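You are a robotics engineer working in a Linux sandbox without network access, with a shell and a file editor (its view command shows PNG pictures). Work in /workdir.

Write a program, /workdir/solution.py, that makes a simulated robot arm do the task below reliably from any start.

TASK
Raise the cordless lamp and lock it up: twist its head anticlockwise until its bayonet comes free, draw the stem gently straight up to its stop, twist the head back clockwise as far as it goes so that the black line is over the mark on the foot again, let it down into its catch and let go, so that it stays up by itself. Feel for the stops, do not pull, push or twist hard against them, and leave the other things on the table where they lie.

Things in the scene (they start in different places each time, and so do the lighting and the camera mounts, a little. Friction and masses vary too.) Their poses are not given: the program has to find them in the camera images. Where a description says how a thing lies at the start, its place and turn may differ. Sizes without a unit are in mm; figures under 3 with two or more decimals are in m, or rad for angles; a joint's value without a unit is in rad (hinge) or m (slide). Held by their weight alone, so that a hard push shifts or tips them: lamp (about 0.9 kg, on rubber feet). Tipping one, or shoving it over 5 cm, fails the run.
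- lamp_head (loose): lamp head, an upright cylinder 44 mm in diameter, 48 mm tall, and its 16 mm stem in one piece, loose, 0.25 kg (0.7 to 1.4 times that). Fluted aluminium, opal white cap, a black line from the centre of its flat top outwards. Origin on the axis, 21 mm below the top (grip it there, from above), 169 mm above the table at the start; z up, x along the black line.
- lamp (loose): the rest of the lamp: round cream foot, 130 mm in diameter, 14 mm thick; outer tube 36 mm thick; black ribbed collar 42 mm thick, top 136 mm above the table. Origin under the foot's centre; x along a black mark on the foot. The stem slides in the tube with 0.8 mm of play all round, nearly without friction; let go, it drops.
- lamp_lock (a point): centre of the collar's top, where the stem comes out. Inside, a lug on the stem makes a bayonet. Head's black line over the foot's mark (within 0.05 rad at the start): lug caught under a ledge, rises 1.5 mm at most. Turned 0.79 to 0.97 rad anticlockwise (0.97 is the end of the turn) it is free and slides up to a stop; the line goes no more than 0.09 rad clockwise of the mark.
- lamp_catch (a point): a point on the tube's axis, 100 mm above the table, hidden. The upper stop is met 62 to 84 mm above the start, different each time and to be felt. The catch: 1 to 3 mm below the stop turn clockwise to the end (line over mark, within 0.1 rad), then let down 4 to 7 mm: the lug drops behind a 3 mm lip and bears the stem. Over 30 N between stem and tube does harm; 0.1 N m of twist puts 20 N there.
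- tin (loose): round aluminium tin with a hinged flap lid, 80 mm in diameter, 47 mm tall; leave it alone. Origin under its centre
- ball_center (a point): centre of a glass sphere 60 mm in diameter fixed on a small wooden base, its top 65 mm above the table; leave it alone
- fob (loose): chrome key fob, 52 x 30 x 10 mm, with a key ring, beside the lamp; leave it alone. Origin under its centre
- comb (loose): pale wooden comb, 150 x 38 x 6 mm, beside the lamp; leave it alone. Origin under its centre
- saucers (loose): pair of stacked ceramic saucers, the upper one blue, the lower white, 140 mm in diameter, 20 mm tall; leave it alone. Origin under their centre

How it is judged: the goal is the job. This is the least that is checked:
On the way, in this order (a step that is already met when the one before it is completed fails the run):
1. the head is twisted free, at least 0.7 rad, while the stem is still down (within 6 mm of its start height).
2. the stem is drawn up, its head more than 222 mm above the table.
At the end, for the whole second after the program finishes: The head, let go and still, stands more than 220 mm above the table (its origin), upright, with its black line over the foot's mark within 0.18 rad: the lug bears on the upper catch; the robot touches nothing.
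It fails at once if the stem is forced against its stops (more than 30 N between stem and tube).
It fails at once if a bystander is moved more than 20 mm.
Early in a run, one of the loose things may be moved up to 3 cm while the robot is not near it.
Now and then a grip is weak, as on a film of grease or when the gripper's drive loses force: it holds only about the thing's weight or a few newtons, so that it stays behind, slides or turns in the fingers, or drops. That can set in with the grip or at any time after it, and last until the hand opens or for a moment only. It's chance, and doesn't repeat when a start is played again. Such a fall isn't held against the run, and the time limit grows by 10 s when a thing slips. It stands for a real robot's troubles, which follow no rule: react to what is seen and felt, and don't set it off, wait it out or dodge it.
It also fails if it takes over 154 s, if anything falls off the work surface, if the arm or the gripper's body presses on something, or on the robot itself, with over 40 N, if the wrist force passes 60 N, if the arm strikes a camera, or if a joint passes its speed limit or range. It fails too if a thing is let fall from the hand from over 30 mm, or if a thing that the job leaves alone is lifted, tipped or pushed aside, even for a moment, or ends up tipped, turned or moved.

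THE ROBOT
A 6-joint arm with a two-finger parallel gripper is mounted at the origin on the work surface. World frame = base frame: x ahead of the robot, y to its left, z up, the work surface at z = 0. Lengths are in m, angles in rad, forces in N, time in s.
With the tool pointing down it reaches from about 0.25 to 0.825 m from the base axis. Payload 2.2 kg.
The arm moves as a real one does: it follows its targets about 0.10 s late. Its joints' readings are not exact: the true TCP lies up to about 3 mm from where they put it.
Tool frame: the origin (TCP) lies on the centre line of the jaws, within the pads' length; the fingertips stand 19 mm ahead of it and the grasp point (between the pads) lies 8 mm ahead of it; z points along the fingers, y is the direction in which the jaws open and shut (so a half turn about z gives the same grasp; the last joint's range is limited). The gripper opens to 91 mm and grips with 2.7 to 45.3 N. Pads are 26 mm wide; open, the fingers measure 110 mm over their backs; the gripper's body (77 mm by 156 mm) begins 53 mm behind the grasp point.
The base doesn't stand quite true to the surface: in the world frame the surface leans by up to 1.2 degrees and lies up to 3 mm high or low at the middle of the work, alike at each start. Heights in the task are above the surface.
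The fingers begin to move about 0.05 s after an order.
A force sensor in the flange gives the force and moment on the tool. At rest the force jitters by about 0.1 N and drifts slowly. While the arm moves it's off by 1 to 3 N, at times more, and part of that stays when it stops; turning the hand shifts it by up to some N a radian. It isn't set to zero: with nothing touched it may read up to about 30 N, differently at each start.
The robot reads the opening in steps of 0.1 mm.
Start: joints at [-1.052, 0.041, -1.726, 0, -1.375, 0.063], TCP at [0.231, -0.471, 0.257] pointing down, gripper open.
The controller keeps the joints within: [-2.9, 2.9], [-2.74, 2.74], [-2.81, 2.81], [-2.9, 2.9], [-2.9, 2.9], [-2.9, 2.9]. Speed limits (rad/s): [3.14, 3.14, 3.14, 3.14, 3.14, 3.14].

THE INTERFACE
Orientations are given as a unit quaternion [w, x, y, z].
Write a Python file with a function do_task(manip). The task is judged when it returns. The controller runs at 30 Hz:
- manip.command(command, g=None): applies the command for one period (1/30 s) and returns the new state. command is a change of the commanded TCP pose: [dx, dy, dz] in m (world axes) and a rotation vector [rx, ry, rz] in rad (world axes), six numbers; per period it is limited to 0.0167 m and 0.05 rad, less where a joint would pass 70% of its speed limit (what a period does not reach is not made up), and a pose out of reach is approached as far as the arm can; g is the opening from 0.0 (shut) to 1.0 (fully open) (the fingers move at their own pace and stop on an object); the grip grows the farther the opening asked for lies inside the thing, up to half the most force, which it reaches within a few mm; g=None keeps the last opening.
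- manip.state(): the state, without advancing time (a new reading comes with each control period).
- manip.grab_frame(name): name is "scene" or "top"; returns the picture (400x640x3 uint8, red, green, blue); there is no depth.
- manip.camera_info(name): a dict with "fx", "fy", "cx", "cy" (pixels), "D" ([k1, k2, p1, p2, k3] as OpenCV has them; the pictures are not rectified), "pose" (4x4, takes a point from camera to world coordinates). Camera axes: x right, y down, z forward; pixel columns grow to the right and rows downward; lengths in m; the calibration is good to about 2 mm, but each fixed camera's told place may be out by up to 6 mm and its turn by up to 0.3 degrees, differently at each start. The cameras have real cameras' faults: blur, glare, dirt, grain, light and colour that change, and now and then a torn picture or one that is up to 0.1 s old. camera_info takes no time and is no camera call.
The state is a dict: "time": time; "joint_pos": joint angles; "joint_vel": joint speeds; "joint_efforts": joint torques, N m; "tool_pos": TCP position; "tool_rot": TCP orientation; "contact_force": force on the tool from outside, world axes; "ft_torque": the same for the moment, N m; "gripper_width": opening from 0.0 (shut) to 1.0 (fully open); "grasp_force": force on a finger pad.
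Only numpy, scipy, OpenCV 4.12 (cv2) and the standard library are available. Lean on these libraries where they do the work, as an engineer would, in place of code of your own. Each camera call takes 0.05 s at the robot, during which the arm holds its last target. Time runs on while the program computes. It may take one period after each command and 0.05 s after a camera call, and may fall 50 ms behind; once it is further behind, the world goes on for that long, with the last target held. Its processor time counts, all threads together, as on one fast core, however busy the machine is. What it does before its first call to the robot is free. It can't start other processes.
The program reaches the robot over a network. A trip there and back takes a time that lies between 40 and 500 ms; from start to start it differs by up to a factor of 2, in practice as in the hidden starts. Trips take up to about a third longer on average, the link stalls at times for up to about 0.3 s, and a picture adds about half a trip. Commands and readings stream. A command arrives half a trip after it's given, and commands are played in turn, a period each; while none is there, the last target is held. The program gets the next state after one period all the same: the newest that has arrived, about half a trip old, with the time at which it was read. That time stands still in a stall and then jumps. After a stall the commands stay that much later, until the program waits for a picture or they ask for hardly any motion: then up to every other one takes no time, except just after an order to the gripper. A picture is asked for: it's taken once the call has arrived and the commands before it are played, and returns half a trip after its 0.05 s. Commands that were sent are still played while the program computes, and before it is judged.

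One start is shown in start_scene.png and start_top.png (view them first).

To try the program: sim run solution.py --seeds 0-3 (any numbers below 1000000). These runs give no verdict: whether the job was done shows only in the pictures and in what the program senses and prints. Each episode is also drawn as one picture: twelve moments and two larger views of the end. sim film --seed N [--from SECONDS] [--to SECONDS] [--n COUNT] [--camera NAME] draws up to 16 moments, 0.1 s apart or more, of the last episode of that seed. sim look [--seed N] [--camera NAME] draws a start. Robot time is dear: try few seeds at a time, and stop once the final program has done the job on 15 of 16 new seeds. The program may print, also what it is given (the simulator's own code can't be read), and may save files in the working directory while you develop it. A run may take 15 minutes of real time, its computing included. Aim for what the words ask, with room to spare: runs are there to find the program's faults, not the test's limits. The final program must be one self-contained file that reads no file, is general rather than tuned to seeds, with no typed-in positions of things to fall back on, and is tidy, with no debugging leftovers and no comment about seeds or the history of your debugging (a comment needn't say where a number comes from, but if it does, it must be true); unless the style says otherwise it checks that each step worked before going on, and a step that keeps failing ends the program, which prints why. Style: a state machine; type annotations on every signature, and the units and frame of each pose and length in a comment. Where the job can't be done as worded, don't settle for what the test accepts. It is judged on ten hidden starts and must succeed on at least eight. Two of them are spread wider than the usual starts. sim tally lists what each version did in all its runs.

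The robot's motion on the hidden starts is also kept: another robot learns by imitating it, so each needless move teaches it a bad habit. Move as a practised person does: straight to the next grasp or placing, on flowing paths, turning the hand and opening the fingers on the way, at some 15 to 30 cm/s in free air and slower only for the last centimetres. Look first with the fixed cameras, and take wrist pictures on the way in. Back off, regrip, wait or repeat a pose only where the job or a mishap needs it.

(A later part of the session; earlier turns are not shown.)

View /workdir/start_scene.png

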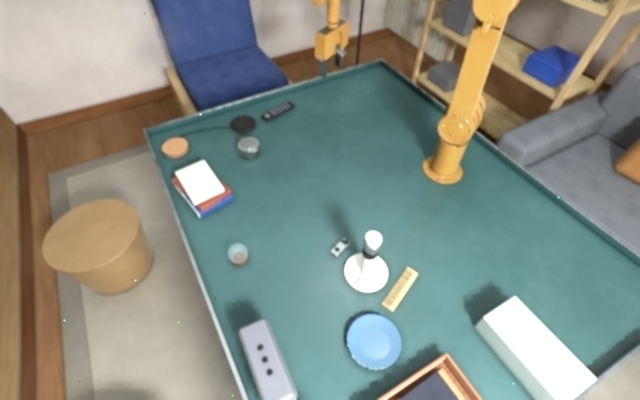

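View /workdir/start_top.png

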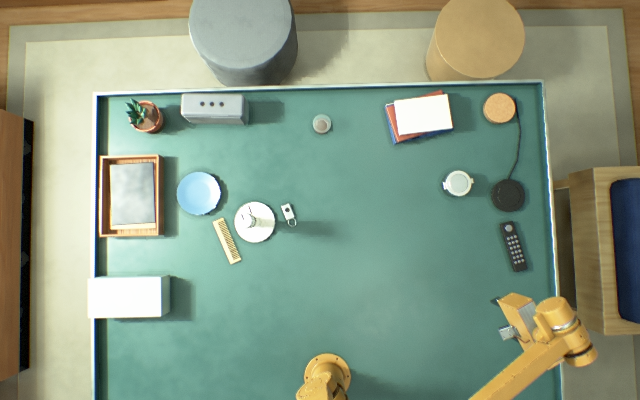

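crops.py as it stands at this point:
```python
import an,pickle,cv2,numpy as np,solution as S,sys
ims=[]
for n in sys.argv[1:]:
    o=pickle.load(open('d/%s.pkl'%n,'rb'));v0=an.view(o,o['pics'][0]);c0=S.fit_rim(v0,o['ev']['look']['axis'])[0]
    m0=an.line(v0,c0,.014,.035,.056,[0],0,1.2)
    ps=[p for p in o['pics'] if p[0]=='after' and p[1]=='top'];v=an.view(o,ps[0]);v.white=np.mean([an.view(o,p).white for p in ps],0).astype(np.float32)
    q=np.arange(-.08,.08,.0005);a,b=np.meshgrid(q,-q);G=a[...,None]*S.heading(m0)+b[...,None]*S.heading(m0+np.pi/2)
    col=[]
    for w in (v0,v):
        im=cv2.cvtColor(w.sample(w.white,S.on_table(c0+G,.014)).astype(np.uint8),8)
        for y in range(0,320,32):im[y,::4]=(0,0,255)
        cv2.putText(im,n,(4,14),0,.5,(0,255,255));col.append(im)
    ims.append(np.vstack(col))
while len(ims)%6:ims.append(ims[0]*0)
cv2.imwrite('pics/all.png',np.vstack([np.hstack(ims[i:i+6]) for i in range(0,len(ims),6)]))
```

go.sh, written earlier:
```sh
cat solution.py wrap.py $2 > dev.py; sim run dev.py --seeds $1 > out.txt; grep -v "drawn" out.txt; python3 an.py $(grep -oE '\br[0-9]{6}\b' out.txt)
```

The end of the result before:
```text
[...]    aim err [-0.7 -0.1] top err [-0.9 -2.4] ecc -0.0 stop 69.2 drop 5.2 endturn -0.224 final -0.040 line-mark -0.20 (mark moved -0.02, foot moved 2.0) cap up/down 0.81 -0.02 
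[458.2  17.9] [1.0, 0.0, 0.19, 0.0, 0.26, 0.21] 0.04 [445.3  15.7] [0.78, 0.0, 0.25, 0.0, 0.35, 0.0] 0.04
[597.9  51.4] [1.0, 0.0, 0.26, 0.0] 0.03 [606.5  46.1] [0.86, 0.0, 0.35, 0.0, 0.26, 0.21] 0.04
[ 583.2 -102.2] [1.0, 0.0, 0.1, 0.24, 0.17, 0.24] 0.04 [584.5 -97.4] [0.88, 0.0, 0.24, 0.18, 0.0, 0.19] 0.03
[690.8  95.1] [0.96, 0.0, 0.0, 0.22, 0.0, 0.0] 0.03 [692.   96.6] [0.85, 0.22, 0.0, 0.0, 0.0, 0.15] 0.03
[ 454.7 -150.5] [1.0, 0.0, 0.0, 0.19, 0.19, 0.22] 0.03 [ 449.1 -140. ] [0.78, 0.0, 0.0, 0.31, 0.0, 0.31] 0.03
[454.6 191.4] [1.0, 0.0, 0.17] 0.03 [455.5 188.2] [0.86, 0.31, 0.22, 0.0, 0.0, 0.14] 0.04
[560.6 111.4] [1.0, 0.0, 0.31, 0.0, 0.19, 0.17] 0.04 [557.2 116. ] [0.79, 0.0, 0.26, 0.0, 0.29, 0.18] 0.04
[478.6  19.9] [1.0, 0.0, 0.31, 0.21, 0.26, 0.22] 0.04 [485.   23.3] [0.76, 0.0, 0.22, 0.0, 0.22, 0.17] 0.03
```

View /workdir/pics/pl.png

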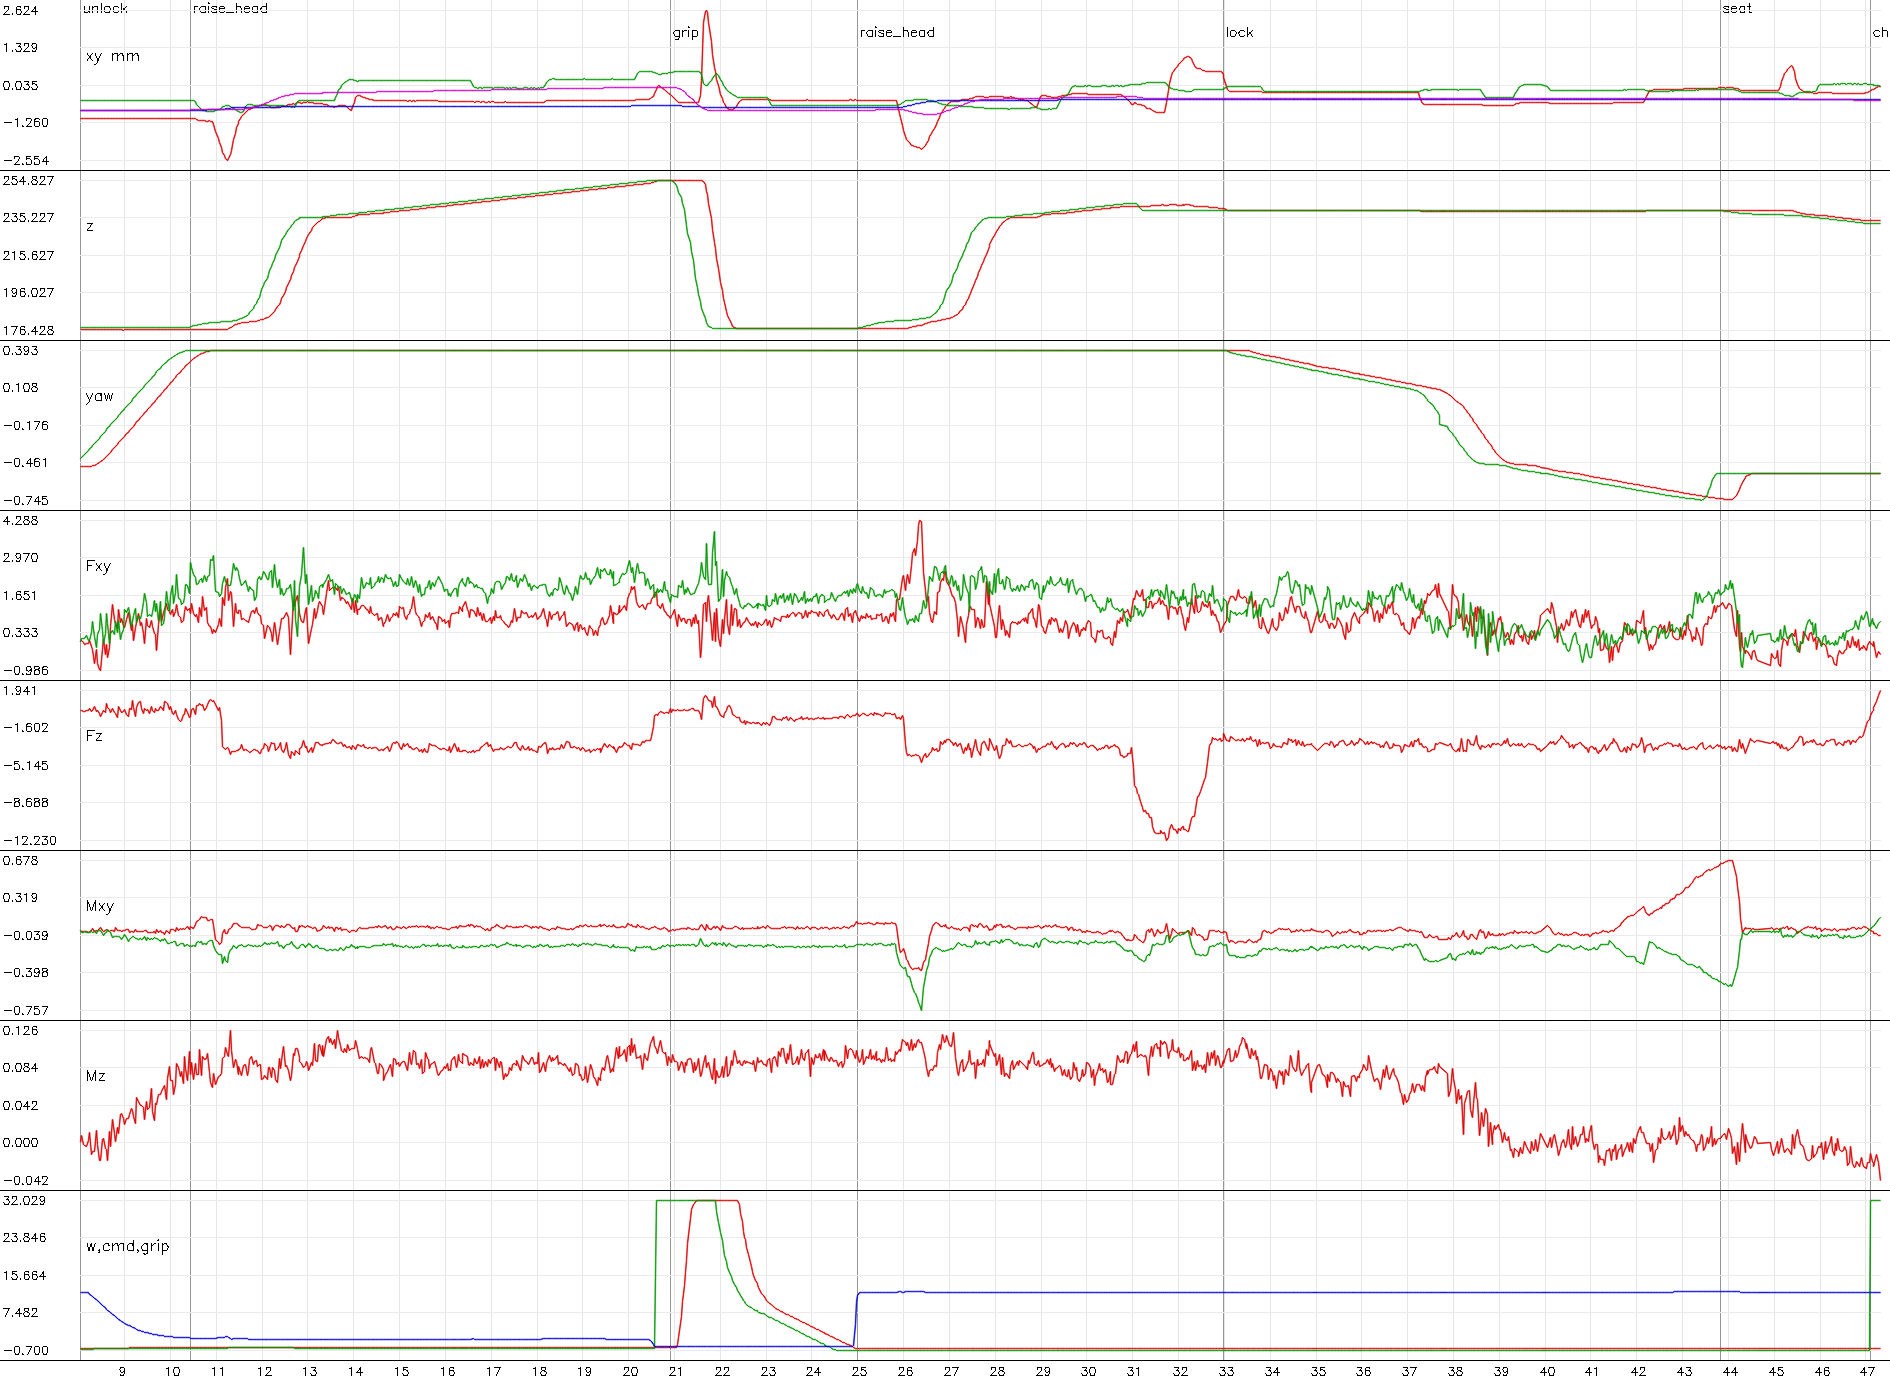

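```bash
cd /workdir; python3 crops.py r487801 r466751 r476495; sed -n '1,/^# -* the arm/p' solution.py; python3 -m pyflakes solution.py; awk 'length>120' solution.py
```

View /workdir/pics/all.png

```text
"""Raise the cordless lamp's head and lock it in its upper catch.

The top camera finds the lamp's foot.  With the hand above the lamp, one scene
picture shows foot and hand together, which cancels most of the camera's and
the arm's errors.  The rest is done by touch: the hand gives way to side
forces, and near a stop its target is never more than a short lead ahead of
the arm, so the network's delay cannot drive it hard into the stop.

Units are m, rad, s, N and N m.  Positions are in the world (base) frame unless
a comment says otherwise.  A "height" runs along the table's normal, from the
table; a "yaw" is the heading of the tool's x axis, anticlockwise from above.
"""
from __future__ import annotations

from collections import Counter, deque
from dataclasses import dataclass
from enum import Enum, auto
from typing import Any, Callable

import cv2
import numpy as np
from scipy import ndimage, optimize
from scipy.spatial.transform import Rotation

Array = np.ndarray
PERIOD = 1 / 30  # s

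# The table's plane under this robot, measured by touching it with the fingertips.
TABLE_Z0 = -0.00084  # m, world z at x = y = 0
TABLE_SLOPE = np.array([-0.00066, -0.01056])  # dz/dx, dz/dy
UP = np.append(-TABLE_SLOPE, 1.0) / np.hypot(1.0, np.linalg.norm(TABLE_SLOPE))

# The robot; lengths in m, tool frame.
REACH = (0.25, 0.825)  # from the base axis
FULL_OPENING = 0.091
GRASP_AHEAD = 0.008  # grasp point ahead of the TCP
SENSOR_LEVER = 0.21  # force sensor to grasp point
WRIST_DRAG = 0.125  # N m s/rad, viscous friction of the last joint
BODY_END_Y = -0.078  # plane of one end face of the gripper's yellow body
BODY_END_SIZE = np.array([0.0446, 0.0912])  # that face, along x and z
BODY_END_CENTRE = np.array([0.001, -0.1115])  # its centre, x and z

# The lamp; lengths in m, heights above the table, turns in rad from the foot's mark.
FOOT_RADIUS = 0.065
FOOT_RIM = (0.002, 0.014)  # heights of the rim's lower and upper edge
HEAD_WIDTH = 0.044
HEAD_WEIGHT = (1.7, 3.5)  # N, least and most
HEAD_PLAY = 0.0012  # sideways, either way
CAP_ABOVE_GRIP = 0.021
GRIP_HEIGHT = 0.169 + GRASP_AHEAD  # TCP height that grips the lowered head
HOVER_HEIGHT = GRIP_HEIGHT + 0.058  # TCP height with the fingertips clear of it
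FREE_TURN = 0.88  # middle of the upright slot
END_TURN = 0.97  # the anticlockwise end
CATCH_TURN = -0.04  # in the catch, just off the clockwise end
LIP_TURN = 0.58  # the lug is surely over the lip
UNLOCK_RISE = 0.0008  # takes the head's weight, and leaves room under the ledge
STOP_RISE = (0.062, 0.084)  # range of the upper stop above the start
BELOW_STOP = 0.002  # where the head is turned back
CATCH_DROP = (0.003, 0.010)  # let-down that means the lug is behind the lip

# Handling.
CLEAR_OPENING = 0.076  # m, passes over the head
GRIP_OPENING = HEAD_WIDTH - 0.0007  # m, about 10 N a pad
FEEL_LEAD = 0.0023  # m, the most the target runs ahead of the arm when feeling up or down
FEEL_TURN_LEAD = 0.06  # rad, the same when feeling for the end of a turn
TOUCH_FORCE = 0.01  # N, on a pad
YIELD_FORCE = 0.7  # N, side force that is more than the sensor's drift
END_TORQUE = 0.025  # N m, the end of a turn
END_SHOVE = 3.0  # N, side force to expect from the lug as it meets the end of a turn
END_GIVE = (0.05, 0.17)  # rad, how far play and pads have given when the end is felt
BLOCKED_PULL = 7.0  # N, more than the head's weight, less than the whole lamp's
MAX_TRIES = 6  # of any one step
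TIME_LIMIT = 140.0  # s, no step is begun after this


# --------------------------------------------------------------------------- geometry

def on_table(xy: Array, height: float | Array = 0.0) -> Array:
    """World points (m) `height` (m) along the table's normal above world xy (m)."""
    z = TABLE_Z0 + xy @ TABLE_SLOPE
    return np.concatenate([xy, z[..., None]], -1) + np.multiply.outer(height, UP)


def tool_rotation(yaw: float) -> Rotation:
    """Tool-to-world rotation, pointing squarely at the table, at `yaw` (rad)."""
    lean = Rotation.from_rotvec(np.cross([0.0, 0.0, 1.0], UP))
    return lean * Rotation.from_euler("xz", [np.pi, yaw])


def heading(angle: float | Array) -> Array:
    """Unit vectors in world xy at `angle` (rad)."""
    return np.stack([np.cos(angle), np.sin(angle)], -1)


def ease(fraction: float) -> float:
    """Minimum-jerk progress, 0 to 1."""
    t = min(max(fraction, 0.0), 1.0)
    return t ** 3 * (10 - 15 * t + 6 * t * t)


# --------------------------------------------------------------------------- vision

class View:
    """One picture, read at world points."""

    def __init__(self, manip: Any, name: str) -> None:
        info = manip.camera_info(name)
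        rgb = manip.grab_frame(name).astype(np.float32)
        self.white = rgb.min(axis=2)
        self.yellow = rgb[..., 0] - rgb[..., 2]
        self.rotation = np.array(info["pose"])[:3, :3]  # camera to world
        self.place = np.array(info["pose"])[:3, 3]  # m, world
        self.matrix = np.array([[info["fx"], 0, info["cx"]], [0, info["fy"], info["cy"]], [0, 0, 1]])
        self.distortion = np.array(info["D"], float)

    def sample(self, image: Array, points: Array) -> Array:
        """Values of `image` at a 2-D grid of world points (m)."""
        local = (points.reshape(-1, 3) - self.place) @ self.rotation
        pixels = cv2.projectPoints(local, np.zeros(3), np.zeros(3), self.matrix, self.distortion)[0]
        pixels = pixels.reshape(*points.shape[:2], 2).astype(np.float32)
        return cv2.remap(image, pixels, None, cv2.INTER_LINEAR, borderMode=cv2.BORDER_REPLICATE)


def foot_candidates(view: View, centre: Array, span: float) -> list[Array]:
    """World xy (m) of pale foot-sized discs in reach, within `span` (m) of `centre`, best first."""
    cell = 0.008  # m
    ticks = np.arange(-span - 0.09, span + 0.09, cell)
    offsets = np.stack(np.meshgrid(ticks, ticks), -1)
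    xy = centre + offsets
    pale = np.log(view.sample(view.white, on_table(xy, FOOT_RIM[1])) + 10)

    def shifted(by: Array) -> Array:
        """The map as seen `by` (m, world xy) away from each cell."""
        return cv2.warpAffine(pale, np.c_[np.eye(2), -by / cell], pale.shape, borderMode=cv2.BORDER_REPLICATE)

    steps = [shifted(u * (FOOT_RADIUS - 0.013)) - shifted(u * (FOOT_RADIUS + 0.015))
             for u in heading(np.arange(16) * np.pi / 8)]
    score = np.sort(steps, axis=0)[3:11].mean(axis=0)
    distance = np.linalg.norm(xy, axis=-1)
    score[(distance < REACH[0]) | (distance > REACH[1]) | (np.abs(offsets).max(axis=-1) > span)] = 0
    peaks = (score == ndimage.maximum_filter(score, 7)) & (score > 0.1)
    return list(xy[peaks][np.argsort(-score[peaks])[:6]])


def fit_rim(view: View, xy: Array) -> tuple[Array, float]:
    """Fit the foot's outline near world `xy` (m): its centre, and the share of it that is seen."""
    spokes = heading(np.arange(72) * np.pi / 36)
    model = np.c_[spokes, np.ones(len(spokes))]  # shift in x and y, change of radius
    for span in (0.020, 0.010):
        radii = np.arange(-span, span, 0.0005)
        side_shows = spokes @ (view.place[:2] - xy) > FOOT_RADIUS
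        rays = xy + spokes[:, None] * (FOOT_RADIUS + radii)[:, None]
        points = on_table(rays, np.where(side_shows, *FOOT_RIM)[:, None])
        fall = -ndimage.gaussian_filter1d(view.sample(view.white, points), 4, axis=1, order=1, mode="nearest")
        edge, strength = radii[fall.argmax(axis=1)], fall.max(axis=1)
        seen = strength >= 0.4 * max(np.median(strength), 0.0)
        if seen.sum() < len(spokes) / 2:
            return xy, 0.0
        fit = optimize.least_squares(lambda p: (model @ p - edge)[seen], np.zeros(3), loss="cauchy", f_scale=0.001)
        xy = xy + fit.x[:2]
    right_size = -0.004 < fit.x[2] < 0.0025
    return xy, float(right_size * np.sum(np.abs(fit.fun) < 0.0015) / len(spokes))


def find_foot(view: View, centre: Array, span: float, least_seen: float) -> Array | None:
    """World xy (m) of the lamp's axis at the table, within `span` (m) of `centre`."""
    for guess in foot_candidates(view, centre, span):
        xy, seen = fit_rim(view, guess)
        if seen >= least_seen:
            return xy
    return None


def hand_error(view: View, position: Array, rotation: Rotation) -> Array | None:
    """Where the hand is seen less where it is said to be (m, world), from its body's end face."""
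    xs = BODY_END_CENTRE[0] + np.arange(-0.045, 0.045, 0.001)  # m, tool frame
    zs = BODY_END_CENTRE[1] + np.arange(-0.075, 0.075, 0.001)
    face = np.stack(np.broadcast_arrays(xs, BODY_END_Y, zs[:, None]), -1)
    yellow = view.sample(view.yellow, face @ rotation.as_matrix().T + position)

    def band(profile: Array, ticks: Array, size: float) -> float | None:
        """Middle (m) of the yellow band `size` (m) wide in `profile`, if both its edges show."""
        fine = np.arange(ticks[0], ticks[-1], 0.0002)
        slope = ndimage.gaussian_filter1d(np.interp(fine, ticks, profile), 8, order=1, mode="nearest")
        width = round(size / 0.0002)
        rising, falling = slope[:-width], -slope[width:]
        best = np.argmax(rising + falling)
        clear = min(rising[best], falling[best]) > 0.3 * np.abs(slope).max()
        return fine[best] + size / 2 if clear else None

    x = band(yellow[np.abs(zs - BODY_END_CENTRE[1]) < 0.025].mean(axis=0), xs, BODY_END_SIZE[0])
    if x is None:
        return None
    z = band(yellow[:, np.abs(xs - x) < 0.012].mean(axis=1), zs, BODY_END_SIZE[1])
    if z is None:
        return None
    return rotation.apply([x - BODY_END_CENTRE[0], 0.0, z - BODY_END_CENTRE[1]])


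def cap_contrast(view: View, xy: Array, height: float) -> float:
    """How clearly a white cap shows on the axis through world `xy` (m), near `height` (m)."""
    spokes = heading(np.arange(24) * np.pi / 12)
    heights = height + np.arange(-0.012, 0.0121, 0.002)

    def ring(radius: float) -> Array:
        """Log brightness round circles of `radius` (m) at each height."""
        return np.log(view.sample(view.white, on_table(xy + radius * spokes, heights[:, None])) + 10)

    return float(np.quantile(ring(0.014) - ring(0.031), 0.35, axis=1).max())


# --------------------------------------------------------------------------- the arm
```

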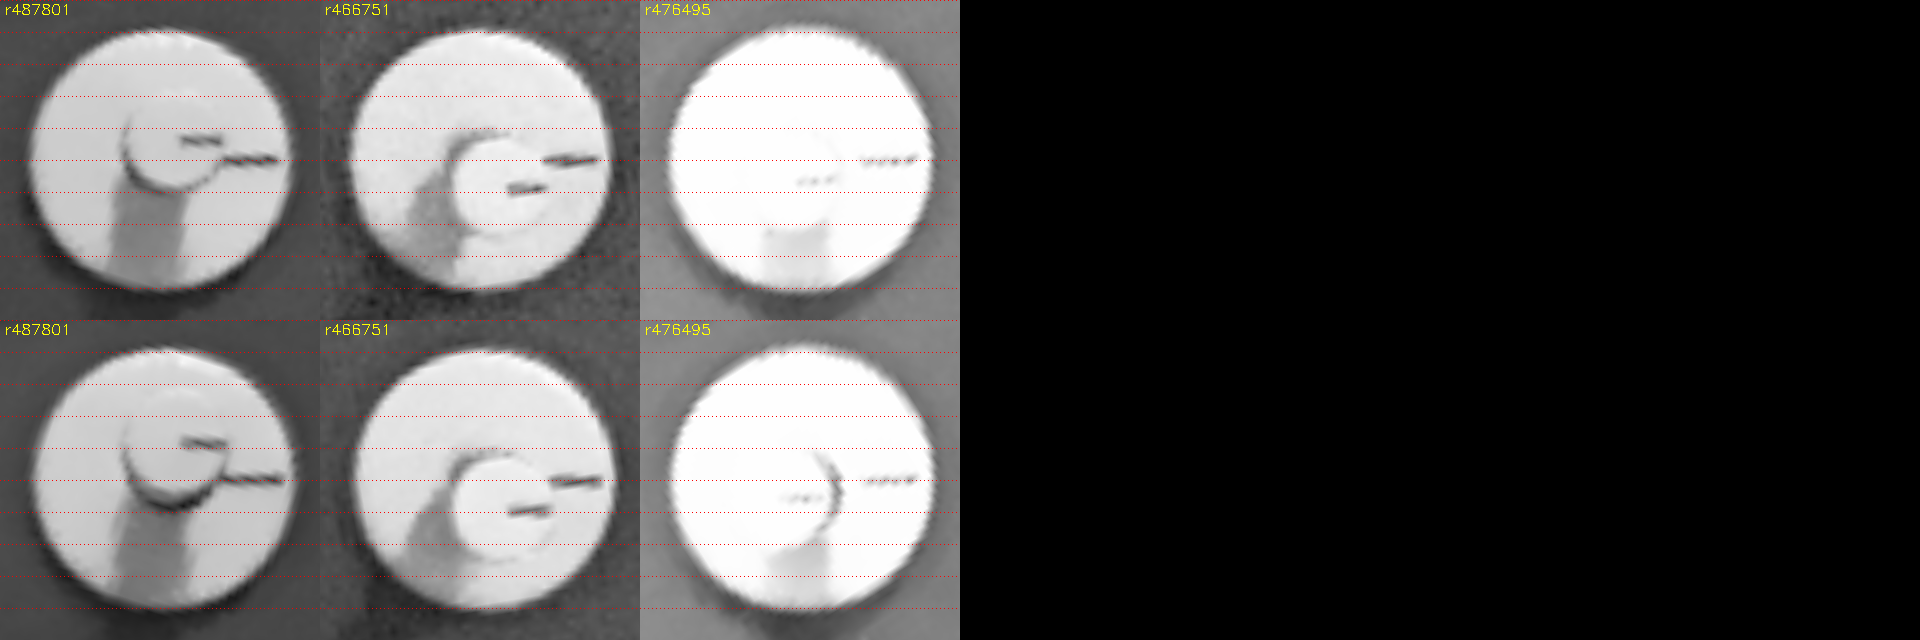

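```bash
cd /workdir; python3 - <<'E'
s=open('solution.py').read()
def rep(a,b):
    global s
    assert s.count(a)==1,a
    s=s.replace(a,b)
rep("""forces, and near a stop its target is never more than a short lead ahead of
the arm, so the network's delay cannot drive it hard into the stop.""","""forces, and near a stop its target keeps only a short lead ahead of the arm,
so that the network's delay does not drive it hard into the stop.""")
rep("about 10 N a pad","about 12 N a pad")
rep("# m, the most the target runs ahead of the arm when feeling up or down","# m, lead over the arm at which the target all but waits, feeling up or down")
rep("# rad, how far play and pads have given when the end is felt","# rad, least and most that play and pads have given when the end is felt")
open('solution.py','w').write(s)
E
cat > f8.py <<'E'
_ff=find_foot
def find_foot(view,centre,span,least):
    r=_ff(view,centre,span,least)
    return r+np.array([.025,-.017]) if span>.3 else r
E
bash go.sh 19 f8.py; sim run solution.py --seeds 100-107 | grep -v "printed:"
```

```text
seed 19: ran (45.99 s)
  peaks : {'wrist_N': 11.53, 'joint_speed': 0.28}
    r489418
    4.3 s: the lamp is not where it was last seen; next AIM
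    The head is up and rests in its catch.
1 run
r489418 look@1 | grip 4.5s S3.9 Z-0.2/1.2 T0/3 | unloc 4.2s S4.8 Z-4.8/4.1 T-14/63 | raise 10.5s S1.2 Z-11.6/-2.2 T-5/74 | lock 9.2s S4.5 Z-4.1/-1.7 T0/39 | seat 3.5s S4.4 Z-3.6/-0.9 T-79/43 | check 1.4s S2.7 Z-1.2/6.6 T0/0 | after@39
   aim err [-1.1 -0.8] top err [29.4  8. ] ecc 0.1 stop 69.6 drop 5.2 endturn -0.106 final -0.023 line-mark 0.06 (mark moved 0.00, foot moved 1.8) cap up/down 0.88 0.02 
seed 100: ran (37.58 s)
  peaks (forces smoothed over 0.04 s; joint_speed as a share of its limit): {'wrist_N': 9.16, 'joint_speed': 0.25}
    The head is up and rests in its catch.
seed 101: ran (48.05 s)
  peaks (forces smoothed over 0.04 s; joint_speed as a share of its limit): {'wrist_N': 10.21, 'joint_speed': 0.27}
    The head is up and rests in its catch.
seed 102: ran (46.79 s)
  peaks (forces smoothed over 0.04 s; joint_speed as a share of its limit): {'wrist_N': 10.2, 'joint_speed': 0.28}
    The head is up and rests in its catch.
seed 103: ran (39.13 s)
  peaks (forces smoothed over 0.04 s; joint_speed as a share of its limit): {'wrist_N': 10.44, 'joint_speed': 0.25}
    3.1 s: the lamp is not where it was last seen; next AIM
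    The head is up and rests in its catch.
seed 104: ran (40.35 s)
  peaks (forces smoothed over 0.04 s; joint_speed as a share of its limit): {'wrist_N': 11.1, 'joint_speed': 0.26}
    The head is up and rests in its catch.
seed 105: ran (39.34 s)
  peaks (forces smoothed over 0.04 s; joint_speed as a share of its limit): {'wrist_N': 10.6, 'joint_speed': 0.27}
    The head is up and rests in its catch.
seed 106: ran (35.18 s)
  peaks (forces smoothed over 0.04 s; joint_speed as a share of its limit): {'wrist_N': 10.22, 'joint_speed': 0.23}
    The head is up and rests in its catch.
seed 107: ran (35.04 s)
  peaks (forces smoothed over 0.04 s; joint_speed as a share of its limit): {'wrist_N': 11.46, 'joint_speed': 0.25}
    The head is up and rests in its catch.
seed 100 drawn, picture: /workdir/pics/film_58_100.png
seed 101 drawn, picture: /workdir/pics/film_58_101.png
seed 102 drawn, picture: /workdir/pics/film_58_102.png
seed 103 drawn, picture: /workdir/pics/film_58_103.png
seed 104 drawn, picture: /workdir/pics/film_58_104.png
seed 105 drawn, picture: /workdir/pics/film_58_105.png
seed 106 drawn, picture: /workdir/pics/film_58_106.png
seed 107 drawn, picture: /workdir/pics/film_58_107.png
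8 run
```

```bash
cd /workdir; sim run solution.py --seeds 108-115 | grep -vE "printed:|drawn"; sim tally | tail -8; python3 - <<'E'
import glob,cv2,numpy as np
fs=[sorted(glob.glob('pics/film_*_%d.png'%s))[-1] for s in range(100,116)]
ims=[]
for f in fs:
    im=cv2.imread(f)[675:,600:][130:400,150:450];im=cv2.resize(im,None,fx=1.6,fy=1.6,interpolation=2);cv2.putText(im,f[-7:-4],(5,20),0,.7,(0,255,255),2);ims.append(im)
cv2.imwrite('pics/all.png',np.vstack([np.hstack(ims[i:i+4]) for i in range(0,16,4)]))
E
```

View /workdir/pics/all.png

View /workdir/pics/film_58_103.png

```text
seed 108: ran (37.61 s)
  peaks (forces smoothed over 0.04 s; joint_speed as a share of its limit): {'wrist_N': 10.18, 'joint_speed': 0.24}
    The head is up and rests in its catch.
seed 109: ran (37.13 s)
  peaks (forces smoothed over 0.04 s; joint_speed as a share of its limit): {'wrist_N': 10.9, 'joint_speed': 0.23}
    The head is up and rests in its catch.
seed 110: ran (39.84 s)
  peaks (forces smoothed over 0.04 s; joint_speed as a share of its limit): {'wrist_N': 10.91, 'joint_speed': 0.27}
    4.3 s: the lamp is not where it was last seen; next AIM
    The head is up and rests in its catch.
seed 111: ran (40.78 s)
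  peaks (forces smoothed over 0.04 s; joint_speed as a share of its limit): {'wrist_N': 10.43, 'joint_speed': 0.26}
    The head is up and rests in its catch.
seed 112: ran (35.08 s)
  peaks (forces smoothed over 0.04 s; joint_speed as a share of its limit): {'wrist_N': 9.14, 'joint_speed': 0.29}
    The head is up and rests in its catch.
seed 113: ran (36.82 s)
  peaks (forces smoothed over 0.04 s; joint_speed as a share of its limit): {'wrist_N': 11.15, 'joint_speed': 0.25}
    The head is up and rests in its catch.
seed 114: ran (38.72 s)
  peaks (forces smoothed over 0.04 s; joint_speed as a share of its limit): {'wrist_N': 10.03, 'joint_speed': 0.23}
    The head is up and rests in its catch.
seed 115: ran (37.28 s)
  peaks (forces smoothed over 0.04 s; joint_speed as a share of its limit): {'wrist_N': 10.88, 'joint_speed': 0.26}
    The head is up and rests in its catch.
8 run
version 18, dev.py: 1 runs, on seeds 15; peak wrist force 12 N, highest fall 0 mm, largest shift of a thing to be left alone 0 mm
version 19, dev.py: 2 runs, on seeds 9,12; peak wrist force 12 N, highest fall 0 mm, largest shift of a thing to be left alone 0 mm
version 20, dev.py: 1 runs, on seeds 14; peak wrist force 11 N, highest fall 0 mm, largest shift of a thing to be left alone 0 mm
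version 21, dev.py: 3 runs, on seeds 9,17-18; peak wrist force 11 N, highest fall 0 mm, largest shift of a thing to be left alone 0 mm
version 22, dev.py: 2 runs, on seeds 16,18; peak wrist force 12 N, highest fall 27 mm, largest shift of a thing to be left alone 0 mm
version 23, dev.py: 1 runs, on seeds 8; peak wrist force 11 N, highest fall 0 mm, largest shift of a thing to be left alone 0 mm
version 24, dev.py: 1 runs, on seeds 19; peak wrist force 12 N, highest fall 0 mm, largest shift of a thing to be left alone 0 mm
version 25, solution.py as it stands: 16 runs, on seeds 100-115; peak wrist force 12 N, highest fall 0 mm, largest shift of a thing to be left alone 0 mm
```

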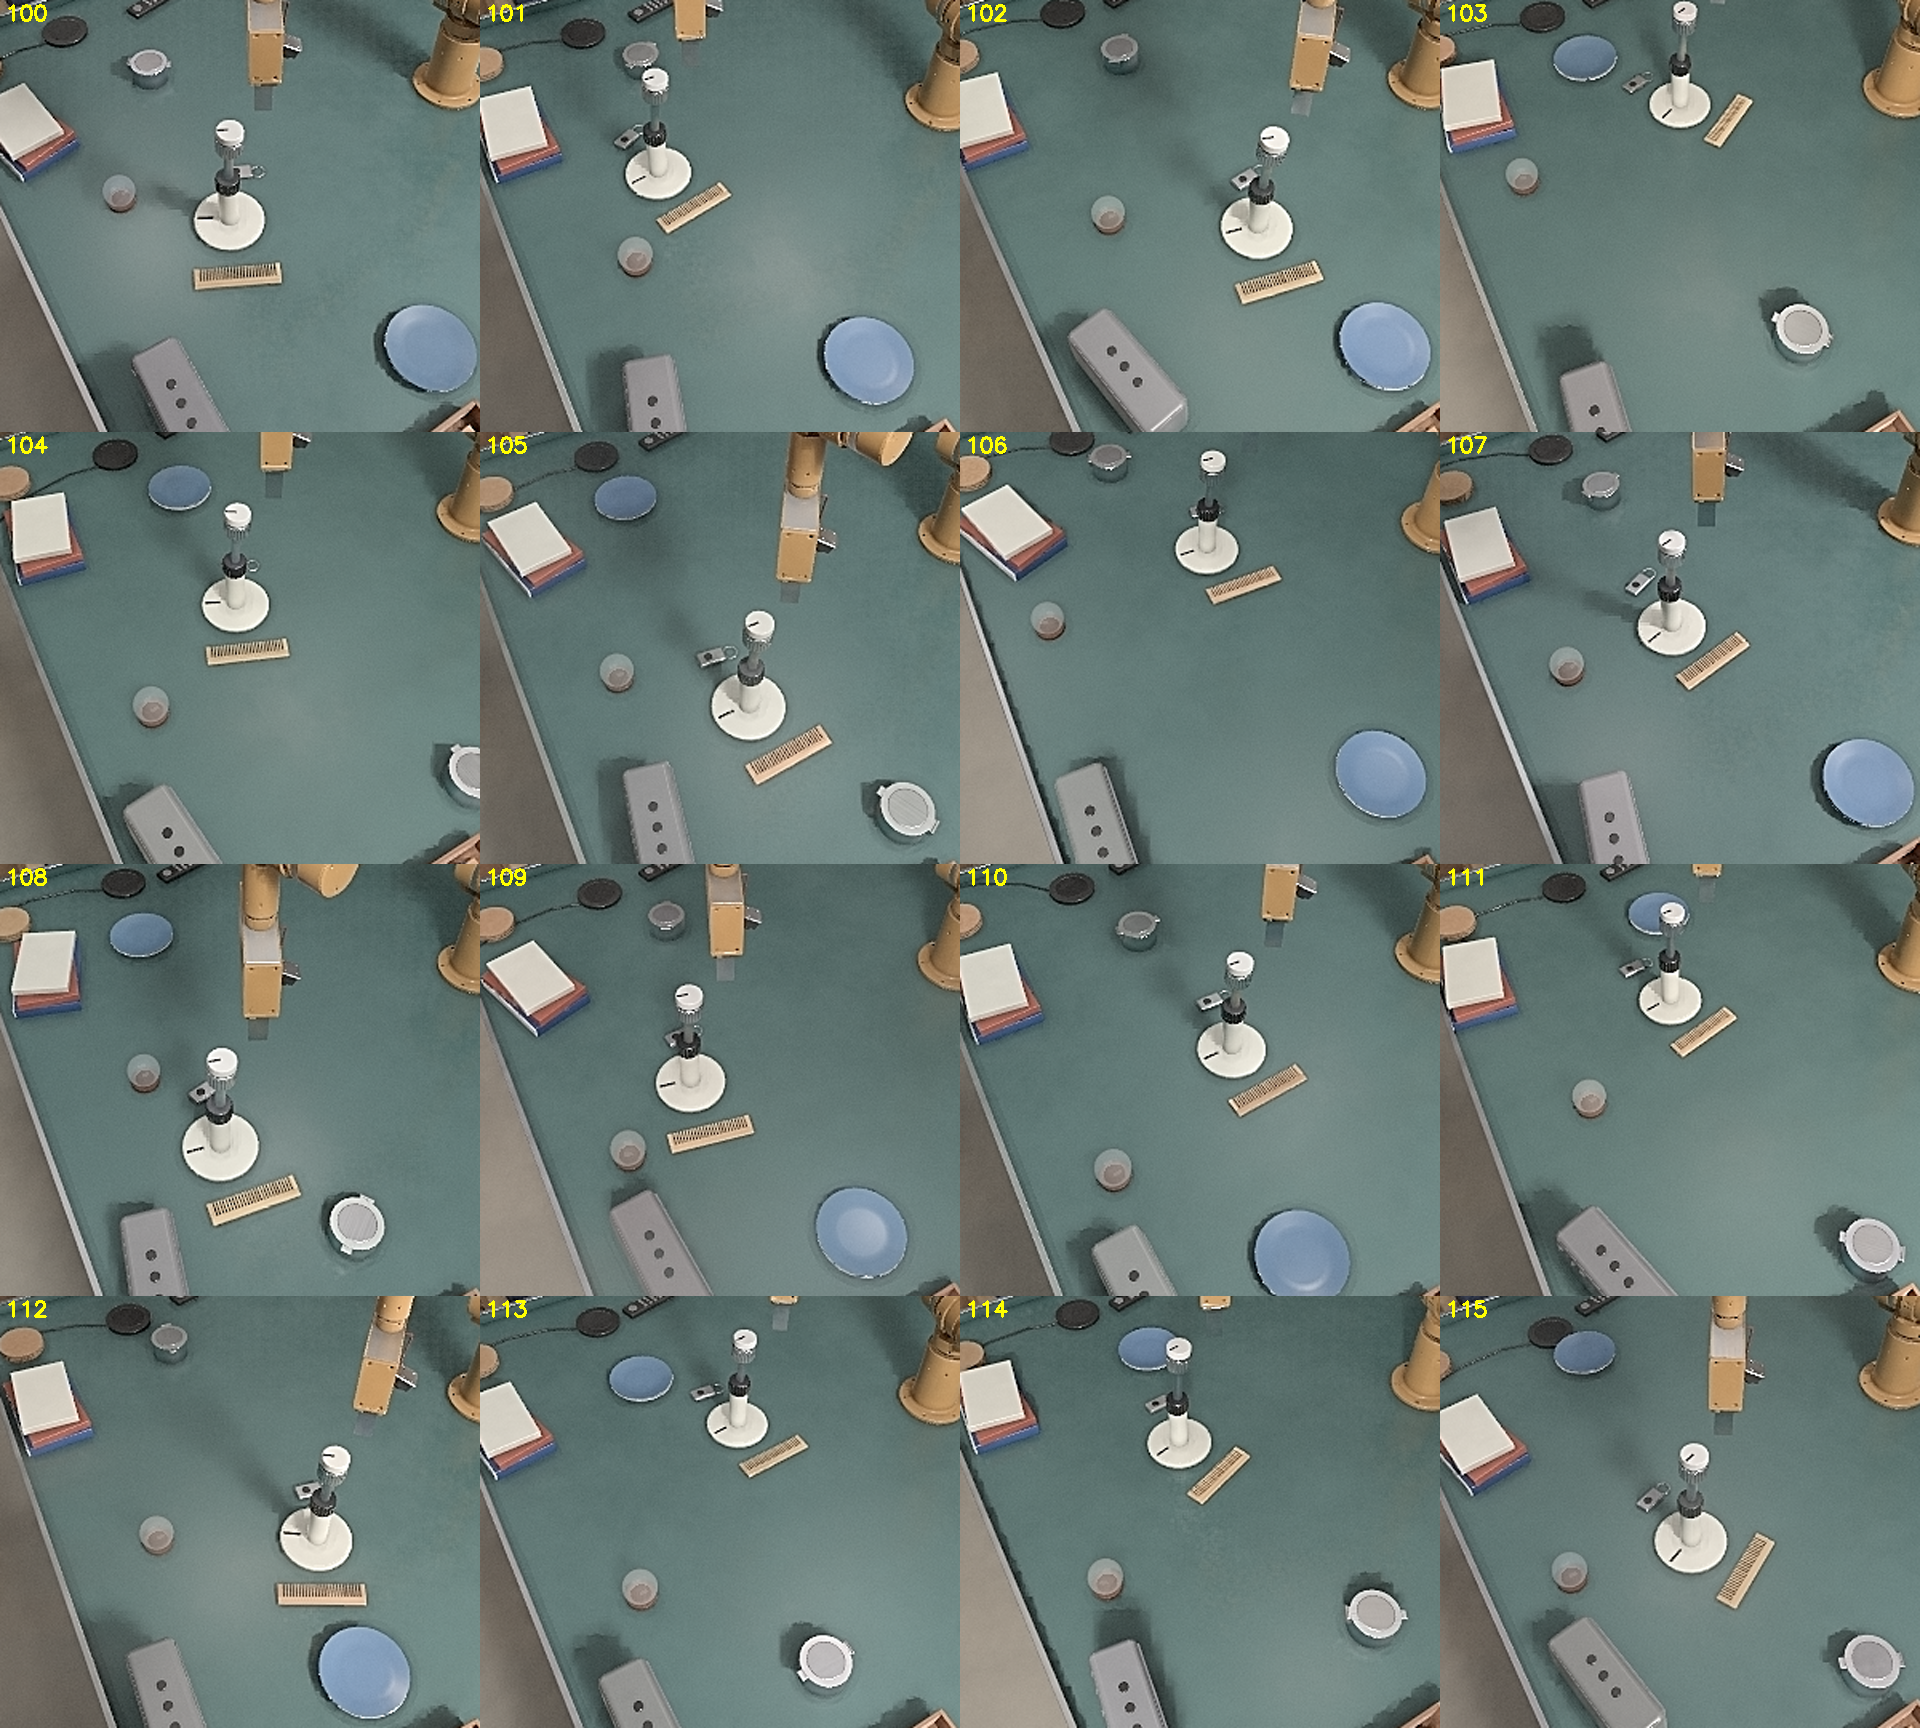

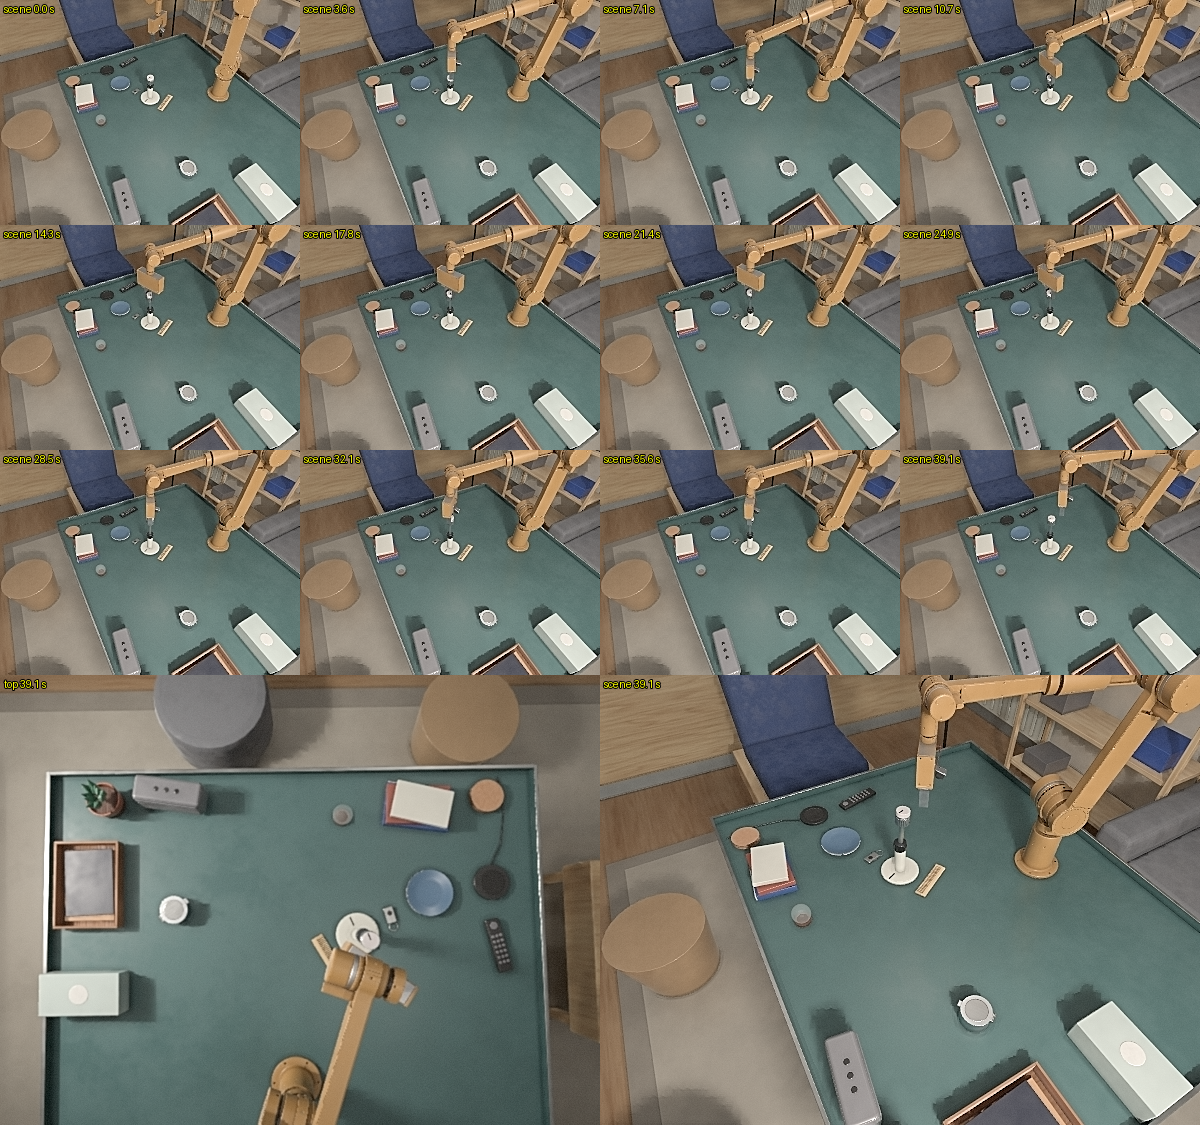

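```bash
cd /workdir; sim tally | cut -c1-170; mkdir -p dev && mv e[1-5]*.py f[0-9].py an.py crops.py dev.py go.sh hand.py lib.py out.txt pl.py probe.py t.py v.py vis.py wrap.py d dev/; rm -rf __pycache__; ls
```

```text
versions 1-13: 35 runs
version 14, dev.py: 1 runs, on seeds 13; peak wrist force 12 N, highest fall 0 mm, largest shift of a thing to be left alone 0 mm
version 15, dev.py: 1 runs, on seeds 14; peak wrist force 11 N, highest fall 3 mm, largest shift of a thing to be left alone 157 mm
version 16, dev.py: 1 runs, on seeds 15; peak wrist force 12 N, highest fall 0 mm, largest shift of a thing to be left alone 0 mm
version 17, dev.py: 1 runs, on seeds 14; peak wrist force 11 N, highest fall 0 mm, largest shift of a thing to be left alone 0 mm
version 18, dev.py: 1 runs, on seeds 15; peak wrist force 12 N, highest fall 0 mm, largest shift of a thing to be left alone 0 mm
version 19, dev.py: 2 runs, on seeds 9,12; peak wrist force 12 N, highest fall 0 mm, largest shift of a thing to be left alone 0 mm
version 20, dev.py: 1 runs, on seeds 14; peak wrist force 11 N, highest fall 0 mm, largest shift of a thing to be left alone 0 mm
version 21, dev.py: 3 runs, on seeds 9,17-18; peak wrist force 11 N, highest fall 0 mm, largest shift of a thing to be left alone 0 mm
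version 22, dev.py: 2 runs, on seeds 16,18; peak wrist force 12 N, highest fall 27 mm, largest shift of a thing to be left alone 0 mm
version 23, dev.py: 1 runs, on seeds 8; peak wrist force 11 N, highest fall 0 mm, largest shift of a thing to be left alone 0 mm
version 24, dev.py: 1 runs, on seeds 19; peak wrist force 12 N, highest fall 0 mm, largest shift of a thing to be left alone 0 mm
version 25, solution.py as it stands: 16 runs, on seeds 100-115; peak wrist force 12 N, highest fall 0 mm, largest shift of a thing to be left alone 0 mm
dev
pics
solution.py
start_scene.png
start_top.png
```

```bash
cd /workdir; ls -tr pics/film_*_14.png; cp $(ls -tr pics/film_*_14.png | sed -n 2p) pics/v15.png
```

View /workdir/pics/v15.png

```text
pics/film_33_14.png
pics/film_37_14.png
pics/film_39_14.png
pics/film_43_14.png
```

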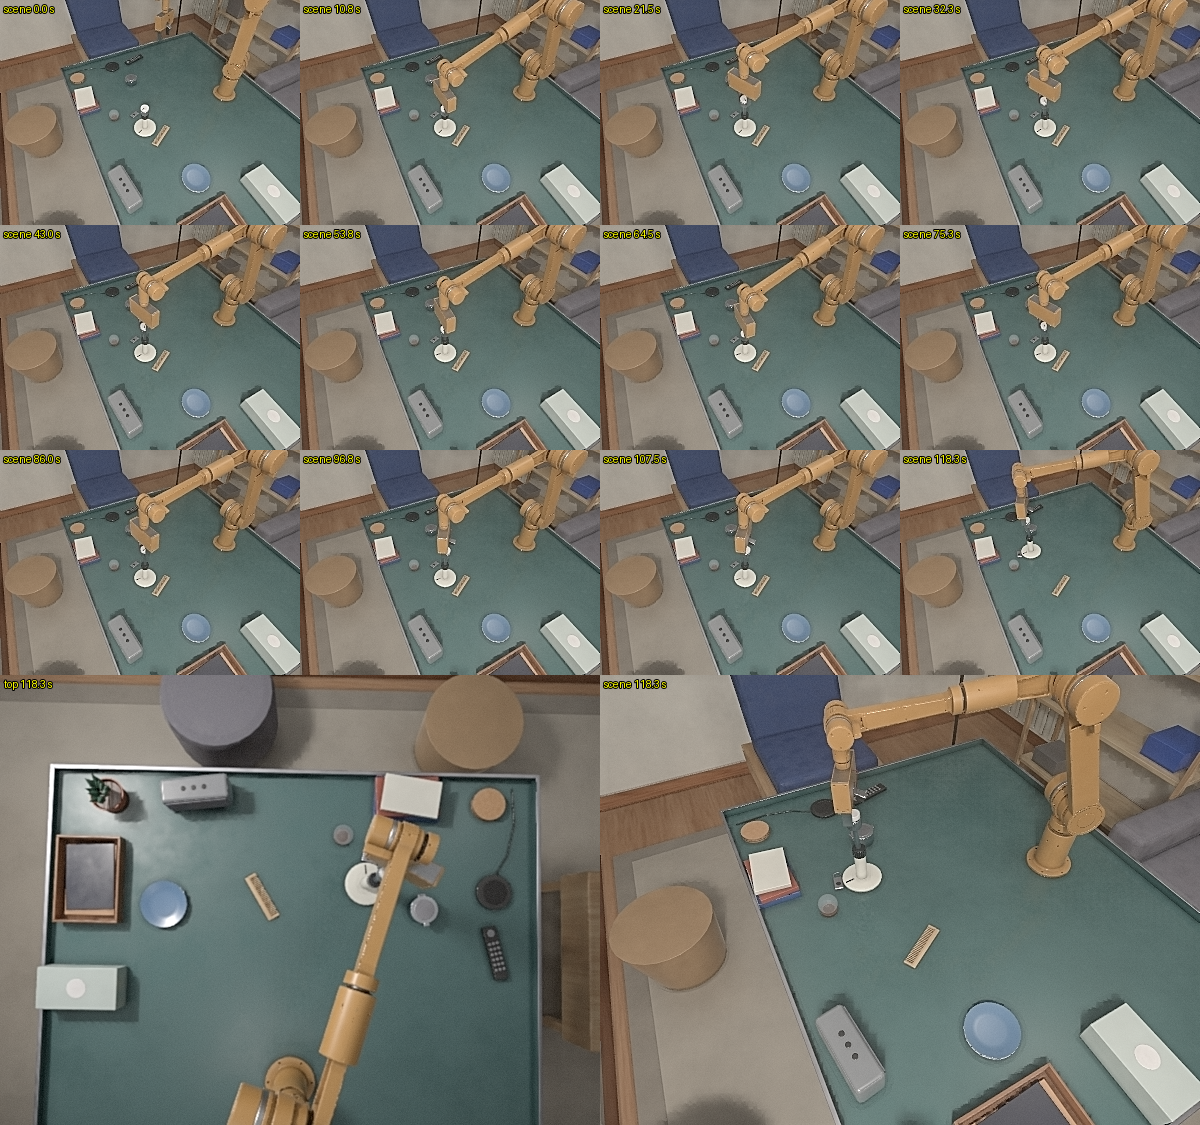

